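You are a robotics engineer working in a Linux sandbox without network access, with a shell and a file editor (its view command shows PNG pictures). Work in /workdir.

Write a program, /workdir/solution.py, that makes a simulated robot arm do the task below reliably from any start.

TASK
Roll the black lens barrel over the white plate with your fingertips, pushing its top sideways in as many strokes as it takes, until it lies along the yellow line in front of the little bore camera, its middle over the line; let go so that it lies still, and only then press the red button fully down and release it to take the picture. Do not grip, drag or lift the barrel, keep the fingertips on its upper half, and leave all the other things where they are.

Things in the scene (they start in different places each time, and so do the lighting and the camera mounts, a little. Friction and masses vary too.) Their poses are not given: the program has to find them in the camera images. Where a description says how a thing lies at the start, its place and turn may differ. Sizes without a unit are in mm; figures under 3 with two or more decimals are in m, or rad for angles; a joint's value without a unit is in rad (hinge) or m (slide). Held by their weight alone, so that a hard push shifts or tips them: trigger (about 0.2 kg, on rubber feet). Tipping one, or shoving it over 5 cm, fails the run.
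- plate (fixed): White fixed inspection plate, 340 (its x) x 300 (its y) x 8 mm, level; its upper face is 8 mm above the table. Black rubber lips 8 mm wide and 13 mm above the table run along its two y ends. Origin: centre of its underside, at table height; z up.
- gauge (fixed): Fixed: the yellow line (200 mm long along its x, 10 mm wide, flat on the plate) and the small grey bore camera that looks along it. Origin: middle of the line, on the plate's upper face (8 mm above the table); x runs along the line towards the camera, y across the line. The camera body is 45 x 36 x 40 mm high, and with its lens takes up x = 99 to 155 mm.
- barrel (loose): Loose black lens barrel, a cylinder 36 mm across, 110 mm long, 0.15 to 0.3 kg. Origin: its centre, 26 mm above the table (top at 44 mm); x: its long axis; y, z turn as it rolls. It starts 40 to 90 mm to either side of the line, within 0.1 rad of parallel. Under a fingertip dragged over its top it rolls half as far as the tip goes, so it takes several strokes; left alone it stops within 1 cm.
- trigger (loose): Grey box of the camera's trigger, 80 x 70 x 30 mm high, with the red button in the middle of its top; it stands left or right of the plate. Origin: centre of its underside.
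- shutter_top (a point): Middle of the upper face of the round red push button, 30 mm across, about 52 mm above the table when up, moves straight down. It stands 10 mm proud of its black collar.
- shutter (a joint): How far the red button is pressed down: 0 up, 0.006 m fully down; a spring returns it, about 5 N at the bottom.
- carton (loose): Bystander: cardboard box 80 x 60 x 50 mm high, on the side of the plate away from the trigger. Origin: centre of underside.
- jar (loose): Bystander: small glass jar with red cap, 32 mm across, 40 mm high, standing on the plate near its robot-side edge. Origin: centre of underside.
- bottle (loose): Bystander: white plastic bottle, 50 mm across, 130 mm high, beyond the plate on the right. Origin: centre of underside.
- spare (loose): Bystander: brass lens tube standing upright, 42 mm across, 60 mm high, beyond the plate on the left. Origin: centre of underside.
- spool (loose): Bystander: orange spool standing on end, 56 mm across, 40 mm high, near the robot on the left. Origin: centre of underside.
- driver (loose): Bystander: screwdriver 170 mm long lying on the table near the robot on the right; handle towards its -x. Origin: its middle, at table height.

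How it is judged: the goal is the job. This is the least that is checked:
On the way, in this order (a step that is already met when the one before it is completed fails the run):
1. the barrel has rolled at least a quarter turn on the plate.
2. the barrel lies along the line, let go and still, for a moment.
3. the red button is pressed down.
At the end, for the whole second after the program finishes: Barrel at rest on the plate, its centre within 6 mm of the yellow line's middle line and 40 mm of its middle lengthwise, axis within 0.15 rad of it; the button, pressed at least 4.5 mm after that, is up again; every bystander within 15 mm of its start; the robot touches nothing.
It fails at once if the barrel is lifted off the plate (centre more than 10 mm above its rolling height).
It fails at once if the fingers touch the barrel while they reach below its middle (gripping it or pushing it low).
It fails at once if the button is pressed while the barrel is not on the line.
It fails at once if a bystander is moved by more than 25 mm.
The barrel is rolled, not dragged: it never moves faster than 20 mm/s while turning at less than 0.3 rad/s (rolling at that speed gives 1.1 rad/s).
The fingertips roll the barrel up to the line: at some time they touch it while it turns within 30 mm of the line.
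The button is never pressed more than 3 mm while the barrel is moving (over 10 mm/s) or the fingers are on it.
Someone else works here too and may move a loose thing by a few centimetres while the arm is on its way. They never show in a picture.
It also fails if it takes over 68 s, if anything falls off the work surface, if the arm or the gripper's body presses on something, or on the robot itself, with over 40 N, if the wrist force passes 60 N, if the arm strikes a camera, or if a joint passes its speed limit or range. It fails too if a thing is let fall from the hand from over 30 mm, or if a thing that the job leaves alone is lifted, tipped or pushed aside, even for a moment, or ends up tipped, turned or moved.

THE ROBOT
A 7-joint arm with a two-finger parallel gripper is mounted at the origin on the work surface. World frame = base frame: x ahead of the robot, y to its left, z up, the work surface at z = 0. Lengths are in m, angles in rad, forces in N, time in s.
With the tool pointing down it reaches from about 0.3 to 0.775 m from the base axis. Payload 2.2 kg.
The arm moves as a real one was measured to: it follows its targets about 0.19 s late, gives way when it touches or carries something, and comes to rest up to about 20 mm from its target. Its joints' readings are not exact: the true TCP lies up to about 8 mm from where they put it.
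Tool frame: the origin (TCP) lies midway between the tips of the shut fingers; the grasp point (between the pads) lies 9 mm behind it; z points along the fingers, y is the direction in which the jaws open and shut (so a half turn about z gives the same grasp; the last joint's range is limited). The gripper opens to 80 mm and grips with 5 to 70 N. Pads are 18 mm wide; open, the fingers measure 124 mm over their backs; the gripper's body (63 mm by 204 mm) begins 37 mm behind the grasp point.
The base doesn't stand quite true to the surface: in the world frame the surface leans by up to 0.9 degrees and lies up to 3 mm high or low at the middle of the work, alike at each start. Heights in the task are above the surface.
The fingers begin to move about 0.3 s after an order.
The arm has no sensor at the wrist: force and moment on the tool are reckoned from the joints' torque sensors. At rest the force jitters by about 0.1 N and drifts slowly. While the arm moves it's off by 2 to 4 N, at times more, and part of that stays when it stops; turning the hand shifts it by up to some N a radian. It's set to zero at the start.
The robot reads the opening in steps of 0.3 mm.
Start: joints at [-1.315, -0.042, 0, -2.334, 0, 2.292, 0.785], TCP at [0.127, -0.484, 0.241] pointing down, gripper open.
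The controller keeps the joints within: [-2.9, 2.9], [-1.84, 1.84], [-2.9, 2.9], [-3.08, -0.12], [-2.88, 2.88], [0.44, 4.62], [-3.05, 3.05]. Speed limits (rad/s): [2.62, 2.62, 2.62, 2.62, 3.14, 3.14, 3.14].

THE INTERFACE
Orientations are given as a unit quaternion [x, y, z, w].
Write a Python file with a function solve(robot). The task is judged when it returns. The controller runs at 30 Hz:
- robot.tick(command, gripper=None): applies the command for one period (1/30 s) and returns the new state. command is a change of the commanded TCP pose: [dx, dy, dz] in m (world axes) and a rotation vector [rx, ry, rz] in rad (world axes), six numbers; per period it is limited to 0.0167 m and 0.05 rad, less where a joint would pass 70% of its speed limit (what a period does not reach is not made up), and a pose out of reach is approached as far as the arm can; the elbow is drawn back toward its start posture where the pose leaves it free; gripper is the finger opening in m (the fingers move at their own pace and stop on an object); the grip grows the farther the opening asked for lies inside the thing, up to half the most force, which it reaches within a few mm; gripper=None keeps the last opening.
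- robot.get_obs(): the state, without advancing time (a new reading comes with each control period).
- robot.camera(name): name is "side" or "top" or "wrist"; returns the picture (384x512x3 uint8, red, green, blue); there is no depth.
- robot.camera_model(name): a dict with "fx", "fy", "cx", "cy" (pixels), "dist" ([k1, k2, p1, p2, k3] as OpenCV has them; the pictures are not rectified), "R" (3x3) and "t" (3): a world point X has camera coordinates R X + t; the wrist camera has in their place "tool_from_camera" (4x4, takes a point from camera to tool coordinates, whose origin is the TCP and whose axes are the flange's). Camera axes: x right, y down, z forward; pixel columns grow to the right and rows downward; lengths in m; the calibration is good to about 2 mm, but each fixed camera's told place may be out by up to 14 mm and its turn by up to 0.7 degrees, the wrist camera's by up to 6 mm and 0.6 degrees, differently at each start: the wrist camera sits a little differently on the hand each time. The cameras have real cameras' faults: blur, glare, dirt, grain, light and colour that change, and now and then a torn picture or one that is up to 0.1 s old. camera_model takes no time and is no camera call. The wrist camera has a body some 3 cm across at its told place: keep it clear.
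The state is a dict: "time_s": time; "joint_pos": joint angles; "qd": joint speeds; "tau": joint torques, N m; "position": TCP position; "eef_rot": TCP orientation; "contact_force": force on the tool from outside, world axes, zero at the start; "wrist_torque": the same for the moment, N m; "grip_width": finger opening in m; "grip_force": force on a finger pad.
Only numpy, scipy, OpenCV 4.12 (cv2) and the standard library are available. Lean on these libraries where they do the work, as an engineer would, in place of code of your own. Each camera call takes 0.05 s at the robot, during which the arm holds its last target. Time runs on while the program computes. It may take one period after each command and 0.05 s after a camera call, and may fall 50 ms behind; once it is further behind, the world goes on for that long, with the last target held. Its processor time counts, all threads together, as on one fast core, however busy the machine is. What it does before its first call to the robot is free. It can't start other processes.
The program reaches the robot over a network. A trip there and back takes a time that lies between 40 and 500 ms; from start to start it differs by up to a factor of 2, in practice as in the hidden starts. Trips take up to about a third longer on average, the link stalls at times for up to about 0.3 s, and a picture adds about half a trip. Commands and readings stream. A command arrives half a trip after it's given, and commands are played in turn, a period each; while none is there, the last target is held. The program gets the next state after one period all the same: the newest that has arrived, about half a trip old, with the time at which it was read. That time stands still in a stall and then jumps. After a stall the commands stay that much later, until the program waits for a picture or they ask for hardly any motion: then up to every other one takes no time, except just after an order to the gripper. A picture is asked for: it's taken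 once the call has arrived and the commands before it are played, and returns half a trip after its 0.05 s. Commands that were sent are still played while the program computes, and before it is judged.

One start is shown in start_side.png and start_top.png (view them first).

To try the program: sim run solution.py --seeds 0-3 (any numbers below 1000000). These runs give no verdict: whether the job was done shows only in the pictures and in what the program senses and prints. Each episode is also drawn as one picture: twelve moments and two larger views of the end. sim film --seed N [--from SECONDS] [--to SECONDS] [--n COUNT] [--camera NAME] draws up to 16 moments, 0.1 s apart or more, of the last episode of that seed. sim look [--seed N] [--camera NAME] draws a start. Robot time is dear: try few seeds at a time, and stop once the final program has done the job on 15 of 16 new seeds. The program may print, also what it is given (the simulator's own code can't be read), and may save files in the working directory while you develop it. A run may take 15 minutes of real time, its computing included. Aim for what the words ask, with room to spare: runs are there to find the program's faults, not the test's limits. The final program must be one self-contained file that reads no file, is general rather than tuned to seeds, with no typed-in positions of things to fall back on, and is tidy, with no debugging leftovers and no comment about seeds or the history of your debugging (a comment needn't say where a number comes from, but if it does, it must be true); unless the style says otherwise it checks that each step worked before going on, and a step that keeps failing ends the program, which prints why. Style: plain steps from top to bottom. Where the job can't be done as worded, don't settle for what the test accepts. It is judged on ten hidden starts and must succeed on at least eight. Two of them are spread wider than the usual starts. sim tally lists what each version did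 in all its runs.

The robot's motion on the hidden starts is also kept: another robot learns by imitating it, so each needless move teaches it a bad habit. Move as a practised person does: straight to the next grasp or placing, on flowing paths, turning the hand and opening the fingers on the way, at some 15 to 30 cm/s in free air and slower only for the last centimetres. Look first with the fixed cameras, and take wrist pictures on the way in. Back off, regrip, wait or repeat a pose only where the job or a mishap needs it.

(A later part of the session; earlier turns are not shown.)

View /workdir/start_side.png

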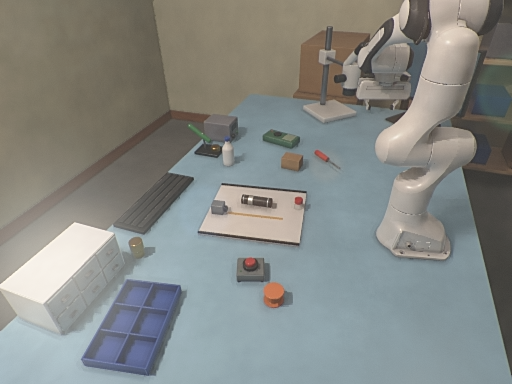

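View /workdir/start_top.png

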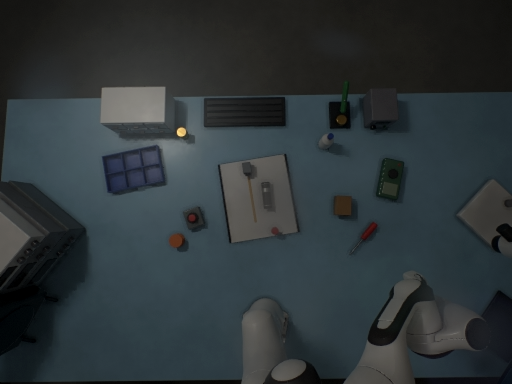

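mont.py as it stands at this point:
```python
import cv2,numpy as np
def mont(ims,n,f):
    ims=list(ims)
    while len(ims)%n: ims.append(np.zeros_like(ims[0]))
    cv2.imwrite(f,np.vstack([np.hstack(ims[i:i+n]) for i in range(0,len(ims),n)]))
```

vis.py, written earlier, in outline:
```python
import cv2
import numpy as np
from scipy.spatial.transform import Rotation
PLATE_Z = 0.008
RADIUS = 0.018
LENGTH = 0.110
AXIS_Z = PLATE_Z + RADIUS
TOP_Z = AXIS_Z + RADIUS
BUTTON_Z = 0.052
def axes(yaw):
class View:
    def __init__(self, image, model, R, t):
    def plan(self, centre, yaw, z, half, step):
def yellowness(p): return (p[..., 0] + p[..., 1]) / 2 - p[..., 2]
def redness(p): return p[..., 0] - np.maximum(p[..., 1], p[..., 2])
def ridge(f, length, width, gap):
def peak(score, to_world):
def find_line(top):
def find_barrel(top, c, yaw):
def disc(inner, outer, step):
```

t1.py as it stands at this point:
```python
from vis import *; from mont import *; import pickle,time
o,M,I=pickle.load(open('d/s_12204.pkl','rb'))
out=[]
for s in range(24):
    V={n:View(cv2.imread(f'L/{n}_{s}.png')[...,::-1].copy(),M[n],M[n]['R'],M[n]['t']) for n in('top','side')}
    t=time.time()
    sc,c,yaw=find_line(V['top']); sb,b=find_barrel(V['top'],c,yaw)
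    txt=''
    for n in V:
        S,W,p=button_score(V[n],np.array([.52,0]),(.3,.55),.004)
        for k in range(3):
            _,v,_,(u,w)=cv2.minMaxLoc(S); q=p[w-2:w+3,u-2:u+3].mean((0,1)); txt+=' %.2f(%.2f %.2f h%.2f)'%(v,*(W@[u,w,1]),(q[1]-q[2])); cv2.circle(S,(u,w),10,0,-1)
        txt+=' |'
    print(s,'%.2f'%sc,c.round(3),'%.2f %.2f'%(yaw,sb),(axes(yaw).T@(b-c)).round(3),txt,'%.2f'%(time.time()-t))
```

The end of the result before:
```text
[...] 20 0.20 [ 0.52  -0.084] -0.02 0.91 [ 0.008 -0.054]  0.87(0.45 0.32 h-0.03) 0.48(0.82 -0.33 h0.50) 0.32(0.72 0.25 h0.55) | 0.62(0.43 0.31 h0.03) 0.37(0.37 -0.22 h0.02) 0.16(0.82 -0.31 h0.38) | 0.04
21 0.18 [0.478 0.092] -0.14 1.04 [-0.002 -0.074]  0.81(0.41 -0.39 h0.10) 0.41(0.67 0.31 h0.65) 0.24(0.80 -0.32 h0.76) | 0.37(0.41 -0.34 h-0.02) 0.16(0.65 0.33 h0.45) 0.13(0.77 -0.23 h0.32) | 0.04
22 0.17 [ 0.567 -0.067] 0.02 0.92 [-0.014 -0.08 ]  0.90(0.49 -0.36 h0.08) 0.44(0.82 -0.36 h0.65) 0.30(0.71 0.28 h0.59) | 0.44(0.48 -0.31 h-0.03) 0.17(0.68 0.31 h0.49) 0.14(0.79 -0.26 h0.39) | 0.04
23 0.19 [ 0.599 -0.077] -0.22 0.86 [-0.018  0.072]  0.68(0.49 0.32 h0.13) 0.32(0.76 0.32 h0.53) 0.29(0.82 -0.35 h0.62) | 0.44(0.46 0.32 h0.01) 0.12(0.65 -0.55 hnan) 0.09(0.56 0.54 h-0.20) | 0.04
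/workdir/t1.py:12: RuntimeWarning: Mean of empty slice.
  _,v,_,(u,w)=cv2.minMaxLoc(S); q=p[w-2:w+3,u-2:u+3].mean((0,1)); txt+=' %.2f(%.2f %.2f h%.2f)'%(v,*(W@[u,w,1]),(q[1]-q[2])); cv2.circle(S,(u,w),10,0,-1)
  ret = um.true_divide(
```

```bash
cd /workdir; cat vis.py > probe1.py; cat >> probe1.py <<'E'
import pickle
def down(yaw): return Rotation.from_euler('z',yaw)*Rotation.from_euler('x',np.pi)
def solve(robot):
    M={n:robot.camera_model(n) for n in('top','side','wrist')}
    o=robot.get_obs(); S=dict(p=o['position'].copy(),r=Rotation.from_quat(o['eef_rot']))
    log=[];pics=[]
    def tick(p,r,g=None):
        o=robot.tick(np.r_[p-S['p'],(r*S['r'].inv()).as_rotvec()],g); S['p']=p;S['r']=r; log.append((p,r.as_quat(),o)); return o
    def move(p,r,T,g=None):
        p0,r0=S['p'],S['r']; rv=(r*r0.inv()).as_rotvec(); n=int(T*30)
        for i in range(1,n+1):
            s=(1-np.cos(np.pi*i/n))/2; o=tick(p0+(p-p0)*s,Rotation.from_rotvec(rv*s)*r0,g)
        return o
    def pic():
        im=robot.camera('wrist'); o=robot.get_obs(); pics.append((im,o,len(log))); print(len(log),o['time_s'],(o['position']-S['p']).round(4),o['position'].round(4),o['contact_force'].round(1),(Rotation.from_quat(o['eef_rot'])*S['r'].inv()).as_rotvec().round(3))
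    top=View(robot.camera('top'),M['top'],M['top']['R'],M['top']['t'])
    _,c,yaw=find_line(top); _,b=find_barrel(top,c,yaw); print(c,yaw,b)
    r=down(yaw-np.pi/2); n=axes(yaw)[:,1]; d=np.r_[n*np.sign((c-b)@n),0]
    move(np.r_[b,.16],r,3.5,0.0); pic(); move(S['p'],r,1); pic()
    move(np.r_[b,.09],r,1,0.05); o=move(S['p'],r,1); pic()
    e=o['position']-S['p']
    move(np.r_[b,.065]-e,r,1); o=move(S['p'],r,1); pic()
    f0=o['contact_force'][2]
    for i in range(150):
        o=tick(S['p']-[0,0,.0003],r)
        if o['contact_force'][2]-f0>6 or o['position'][2]<.033: break
    move(S['p'],r,1); pic()
    for k in range(2):
        move(S['p']+d*.012,r,1); move(S['p'],r,.5); pic()
    move(S['p']+[0,0,.025],r,1); move(S['p'],r,1); pic()
    move(S['p']-d*.03,r,.5); move(S['p'],r,1.5); pic()
    move(S['p']+d*.03,r,.5); move(S['p'],r,1.5); pic()
    pickle.dump((M,log,pics),open('d/p1.pkl','wb'))
E
sim run probe1.py --seeds 1; python3 -c "
from mont import *;import pickle
M,log,pics=pickle.load(open('d/p1.pkl','rb'));mont([p[0][...,::-1] for p in pics[1:]],3,'m.png')"
```

View /workdir/m.png

```text
seed 1: ran (27.1 s)
  peaks (forces smoothed over 0.04 s; joint_speed as a share of its limit): {'wrist_N': 4.69, 'joint_speed': 0.27}
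  printed:
    [0.48650134 0.08454505] 0.22000000000000086 [0.46385454 0.14916024]
    105 3.9167 [-0.008  -0.0042  0.0012] [0.4558 0.145  0.1612] [0.2 1.  1.1] [-0.005  0.011  0.016]
    135 5.1583 [-0.0049 -0.0038 -0.0018] [0.4589 0.1454 0.1582] [-0.6  1.5  1.6] [-0.014  0.012  0.017]
    195 7.3833 [-0.0051 -0.0034 -0.0023] [0.4588 0.1457 0.0877] [1.2 0.5 1.7] [-0.016  0.022  0.016]
    255 9.65 [-0.0063 -0.0027  0.0004] [0.4627 0.1501 0.0674] [-0.  1.  2.] [-0.017  0.02  -0.001]
    423 15.5167 [-0.0064  0.0003  0.0027] [0.4626 0.1531 0.0283] [0.  3.1 1.4] [-0.012  0.02  -0.004]
    468 17.2417 [-0.0062  0.0031  0.0026] [0.4655 0.1441 0.0283] [-1.7  3.1  2.2] [-0.015  0.019 -0.002]
    513 18.9833 [-0.0053  0.0033  0.0026] [0.469  0.1326 0.0283] [-0.8  1.8  1.3] [-0.015  0.019 -0.002]
    573 21.2417 [ 0.0037  0.0038 -0.008 ] [0.4779 0.1331 0.0426] [ 0.1  0.3 -2.4] [-0.009 -0.008 -0.003]
    633 23.475 [ 0.0027 -0.0008 -0.008 ] [0.4704 0.1578 0.0426] [1.5 0.8 0.7] [-0.006 -0.008  0.024]
    693 25.7333 [ 0.0045  0.001  -0.008 ] [0.4787 0.1303 0.0426] [0.7 3.  0.2] [-0.009 -0.008 -0.005]
seed 1 drawn, picture: /workdir/pics/film_2_1.png
1 run
```

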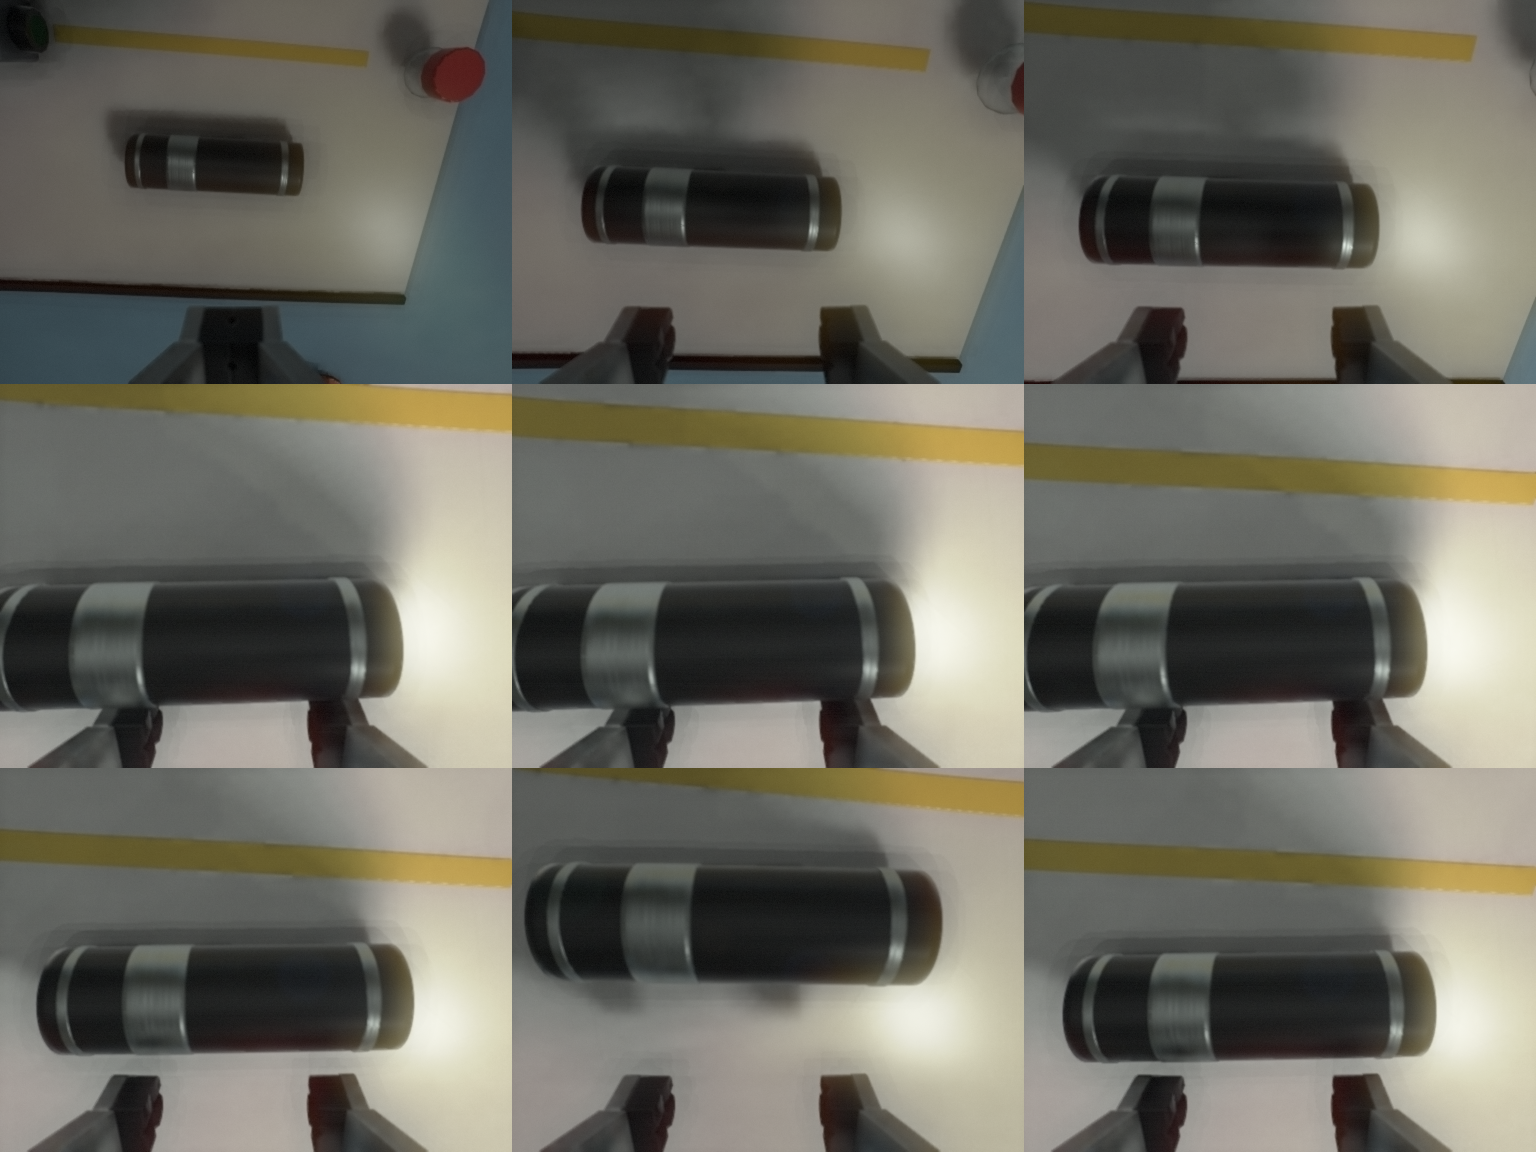

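```bash
cd /workdir; cat > plot.py <<'E'
import cv2,numpy as np
def plot(panels,f,W=1700,H=260):
    out=[]
    cols=[(0,0,220),(0,150,0),(220,0,0),(0,0,0),(200,0,200),(0,150,200),(150,150,0)]
    for name,curves in panels:
        im=np.full((H,W,3),255,np.uint8)
        x0=min(np.min(c[0]) for c in curves);x1=max(np.max(c[0]) for c in curves)
        y0=min(np.min(c[1]) for c in curves);y1=max(np.max(c[1]) for c in curves)+1e-9
        X=lambda x:50+(x-x0)/(x1-x0)*(W-60);Y=lambda y:H-15-(y-y0)/(y1-y0)*(H-30)
        for x in np.arange(np.ceil(x0),x1): cv2.line(im,(int(X(x)),0),(int(X(x)),H),(225,225,225));cv2.putText(im,'%d'%x,(int(X(x)),H-2),0,.4,(0,0,0))
        st=10**np.floor(np.log10((y1-y0)/2)); st*= 2 if (y1-y0)/st>10 else 1
        for y in np.arange(np.ceil(y0/st)*st,y1,st): cv2.line(im,(50,int(Y(y))),(W,int(Y(y))),(225,225,225));cv2.putText(im,'%.4g'%y,(0,int(Y(y))+4),0,.4,(0,0,0))
        for c,col in zip(curves,cols): cv2.polylines(im,[(np.c_[X(np.array(c[0])),Y(np.array(c[1]))]*16).astype(np.int32)],False,col,1,cv2.LINE_AA,4)
        cv2.putText(im,name,(60,15),0,.5,(0,0,0)); out.append(im)
    cv2.imwrite(f,np.vstack(out))
E
cat > t2.py <<'E'
from plot import *;import pickle
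from vis import *
M,log,pics=pickle.load(open('d/p1.pkl','rb'))
log=log[135:]
P=np.array([l[0] for l in log])*1e3;Q=np.array([l[2]['position'] for l in log])*1e3;F=np.array([l[2]['contact_force'] for l in log]);J=np.array([l[2]['joint_pos'] for l in log]);t=np.arange(len(P))/30
T=np.array([l[2]['wrist_torque'] for l in log])
plot([('xyz'[i],[(t,P[:,i]),(t,Q[:,i])]) for i in range(3)]+[('F',[(t,F[:,i]) for i in range(3)]),('T',[(t,T[:,i]) for i in range(3)]),('J',[(t,J[:,i]-J[200,i]) for i in range(7)])],'m.png')
o,M0,I=pickle.load(open('d/s_12204.pkl','rb'))
print(M['wrist'])
g=lambda im:cv2.resize((255*(im[285:,60:440,::-1]/255.)**.6).astype(np.uint8),None,fx=4,fy=4,interpolation=cv2.INTER_CUBIC)
cv2.imwrite('m2.png',np.vstack([g(pics[1][0]),g(pics[8][0]),g(I['wrist'])]))
E
python3 t2.py
```

View /workdir/m.png

View /workdir/m2.png

```text
{'fx': 344.65066666666667, 'fy': 345.1413333333333, 'cx': 255.5, 'cy': 191.5, 'dist': array([-0.06062,  0.06   ,  0.     ,  0.     ,  0.     ]), 'tool_from_camera': array([[ 6.83873624e-04, -9.28196633e-01, -3.72089429e-01,
         8.24463585e-02],
       [ 9.99999198e-01,  1.03127019e-03, -7.34631043e-04,
         2.60362250e-03],
       [ 1.06560680e-03, -3.72088628e-01,  9.28196594e-01,
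        -9.12398863e-02],
       [ 0.00000000e+00,  0.00000000e+00,  0.00000000e+00,
         1.00000000e+00]])}
```

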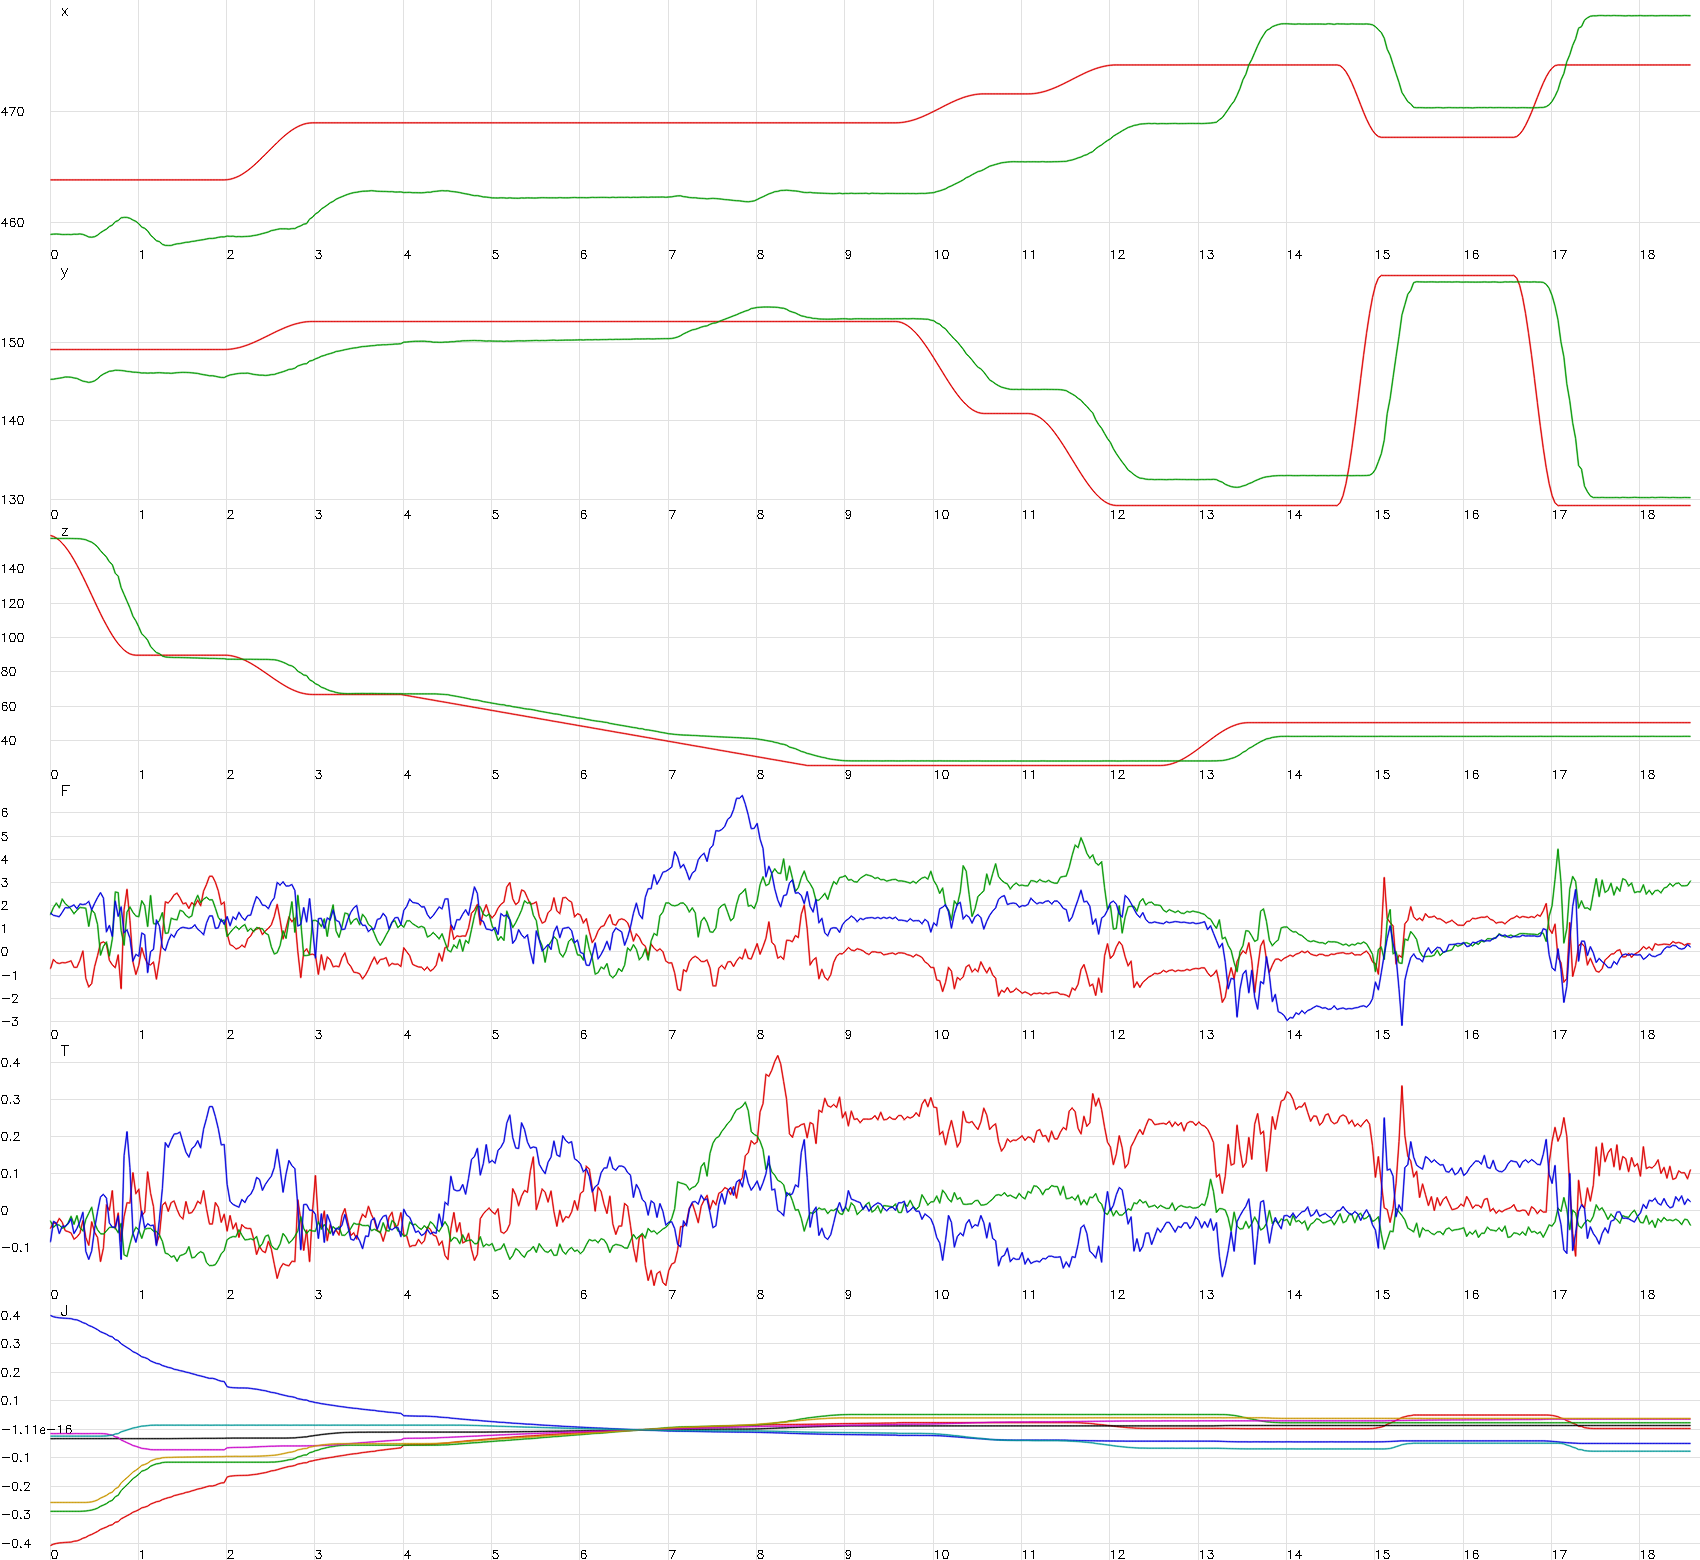

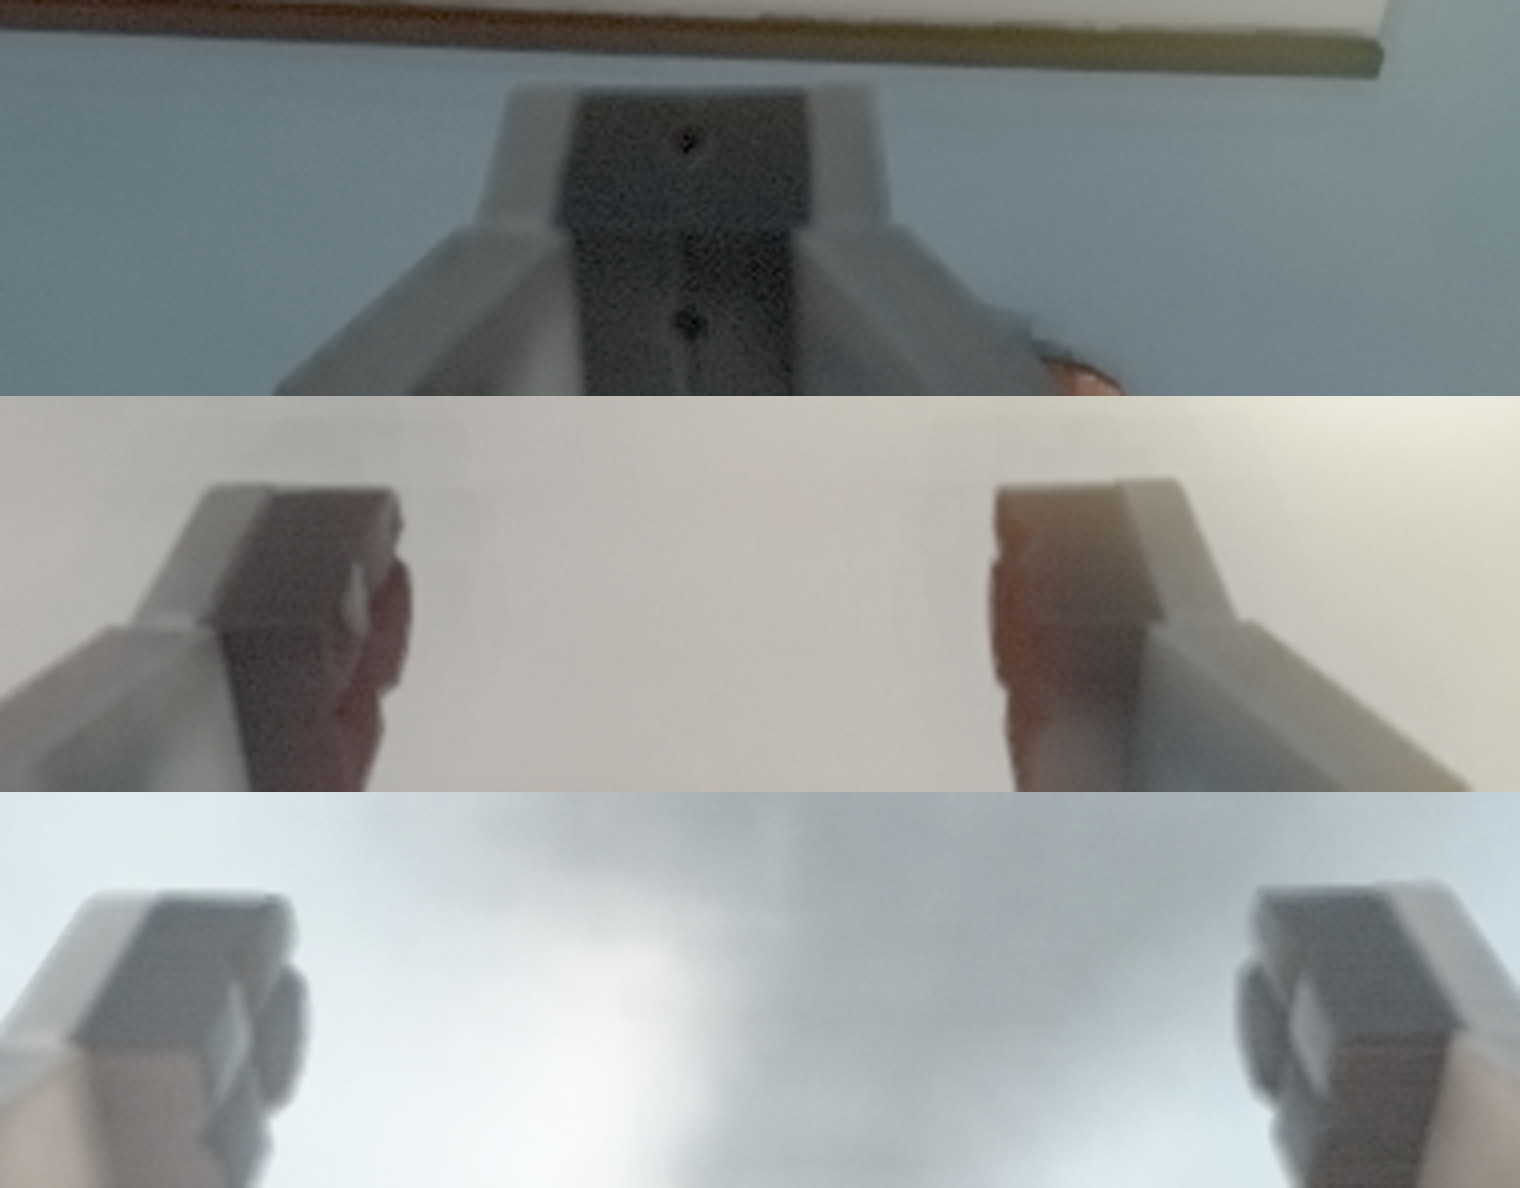

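```bash
cd /workdir; for s in $(seq 0 39); do p=$(sim look --seed $s --camera wrist | awk '{print $2}'); cp $p L/wrist_$s.png; done;  for s in $(seq 24 71); do p=$(sim look --seed $s --camera top | awk '{print $2}'); cp $p L/top_$s.png; done
python3 -c "
from mont import *
mont([cv2.imread(f'L/wrist_{s}.png')[260:,20:490] for s in range(40)],4,'m.png')
mont([cv2.imread(f'L/top_{s}.png')[100:285,110:410] for s in range(24,72)],6,'m2.png')"
```

View /workdir/m.png

View /workdir/m2.png

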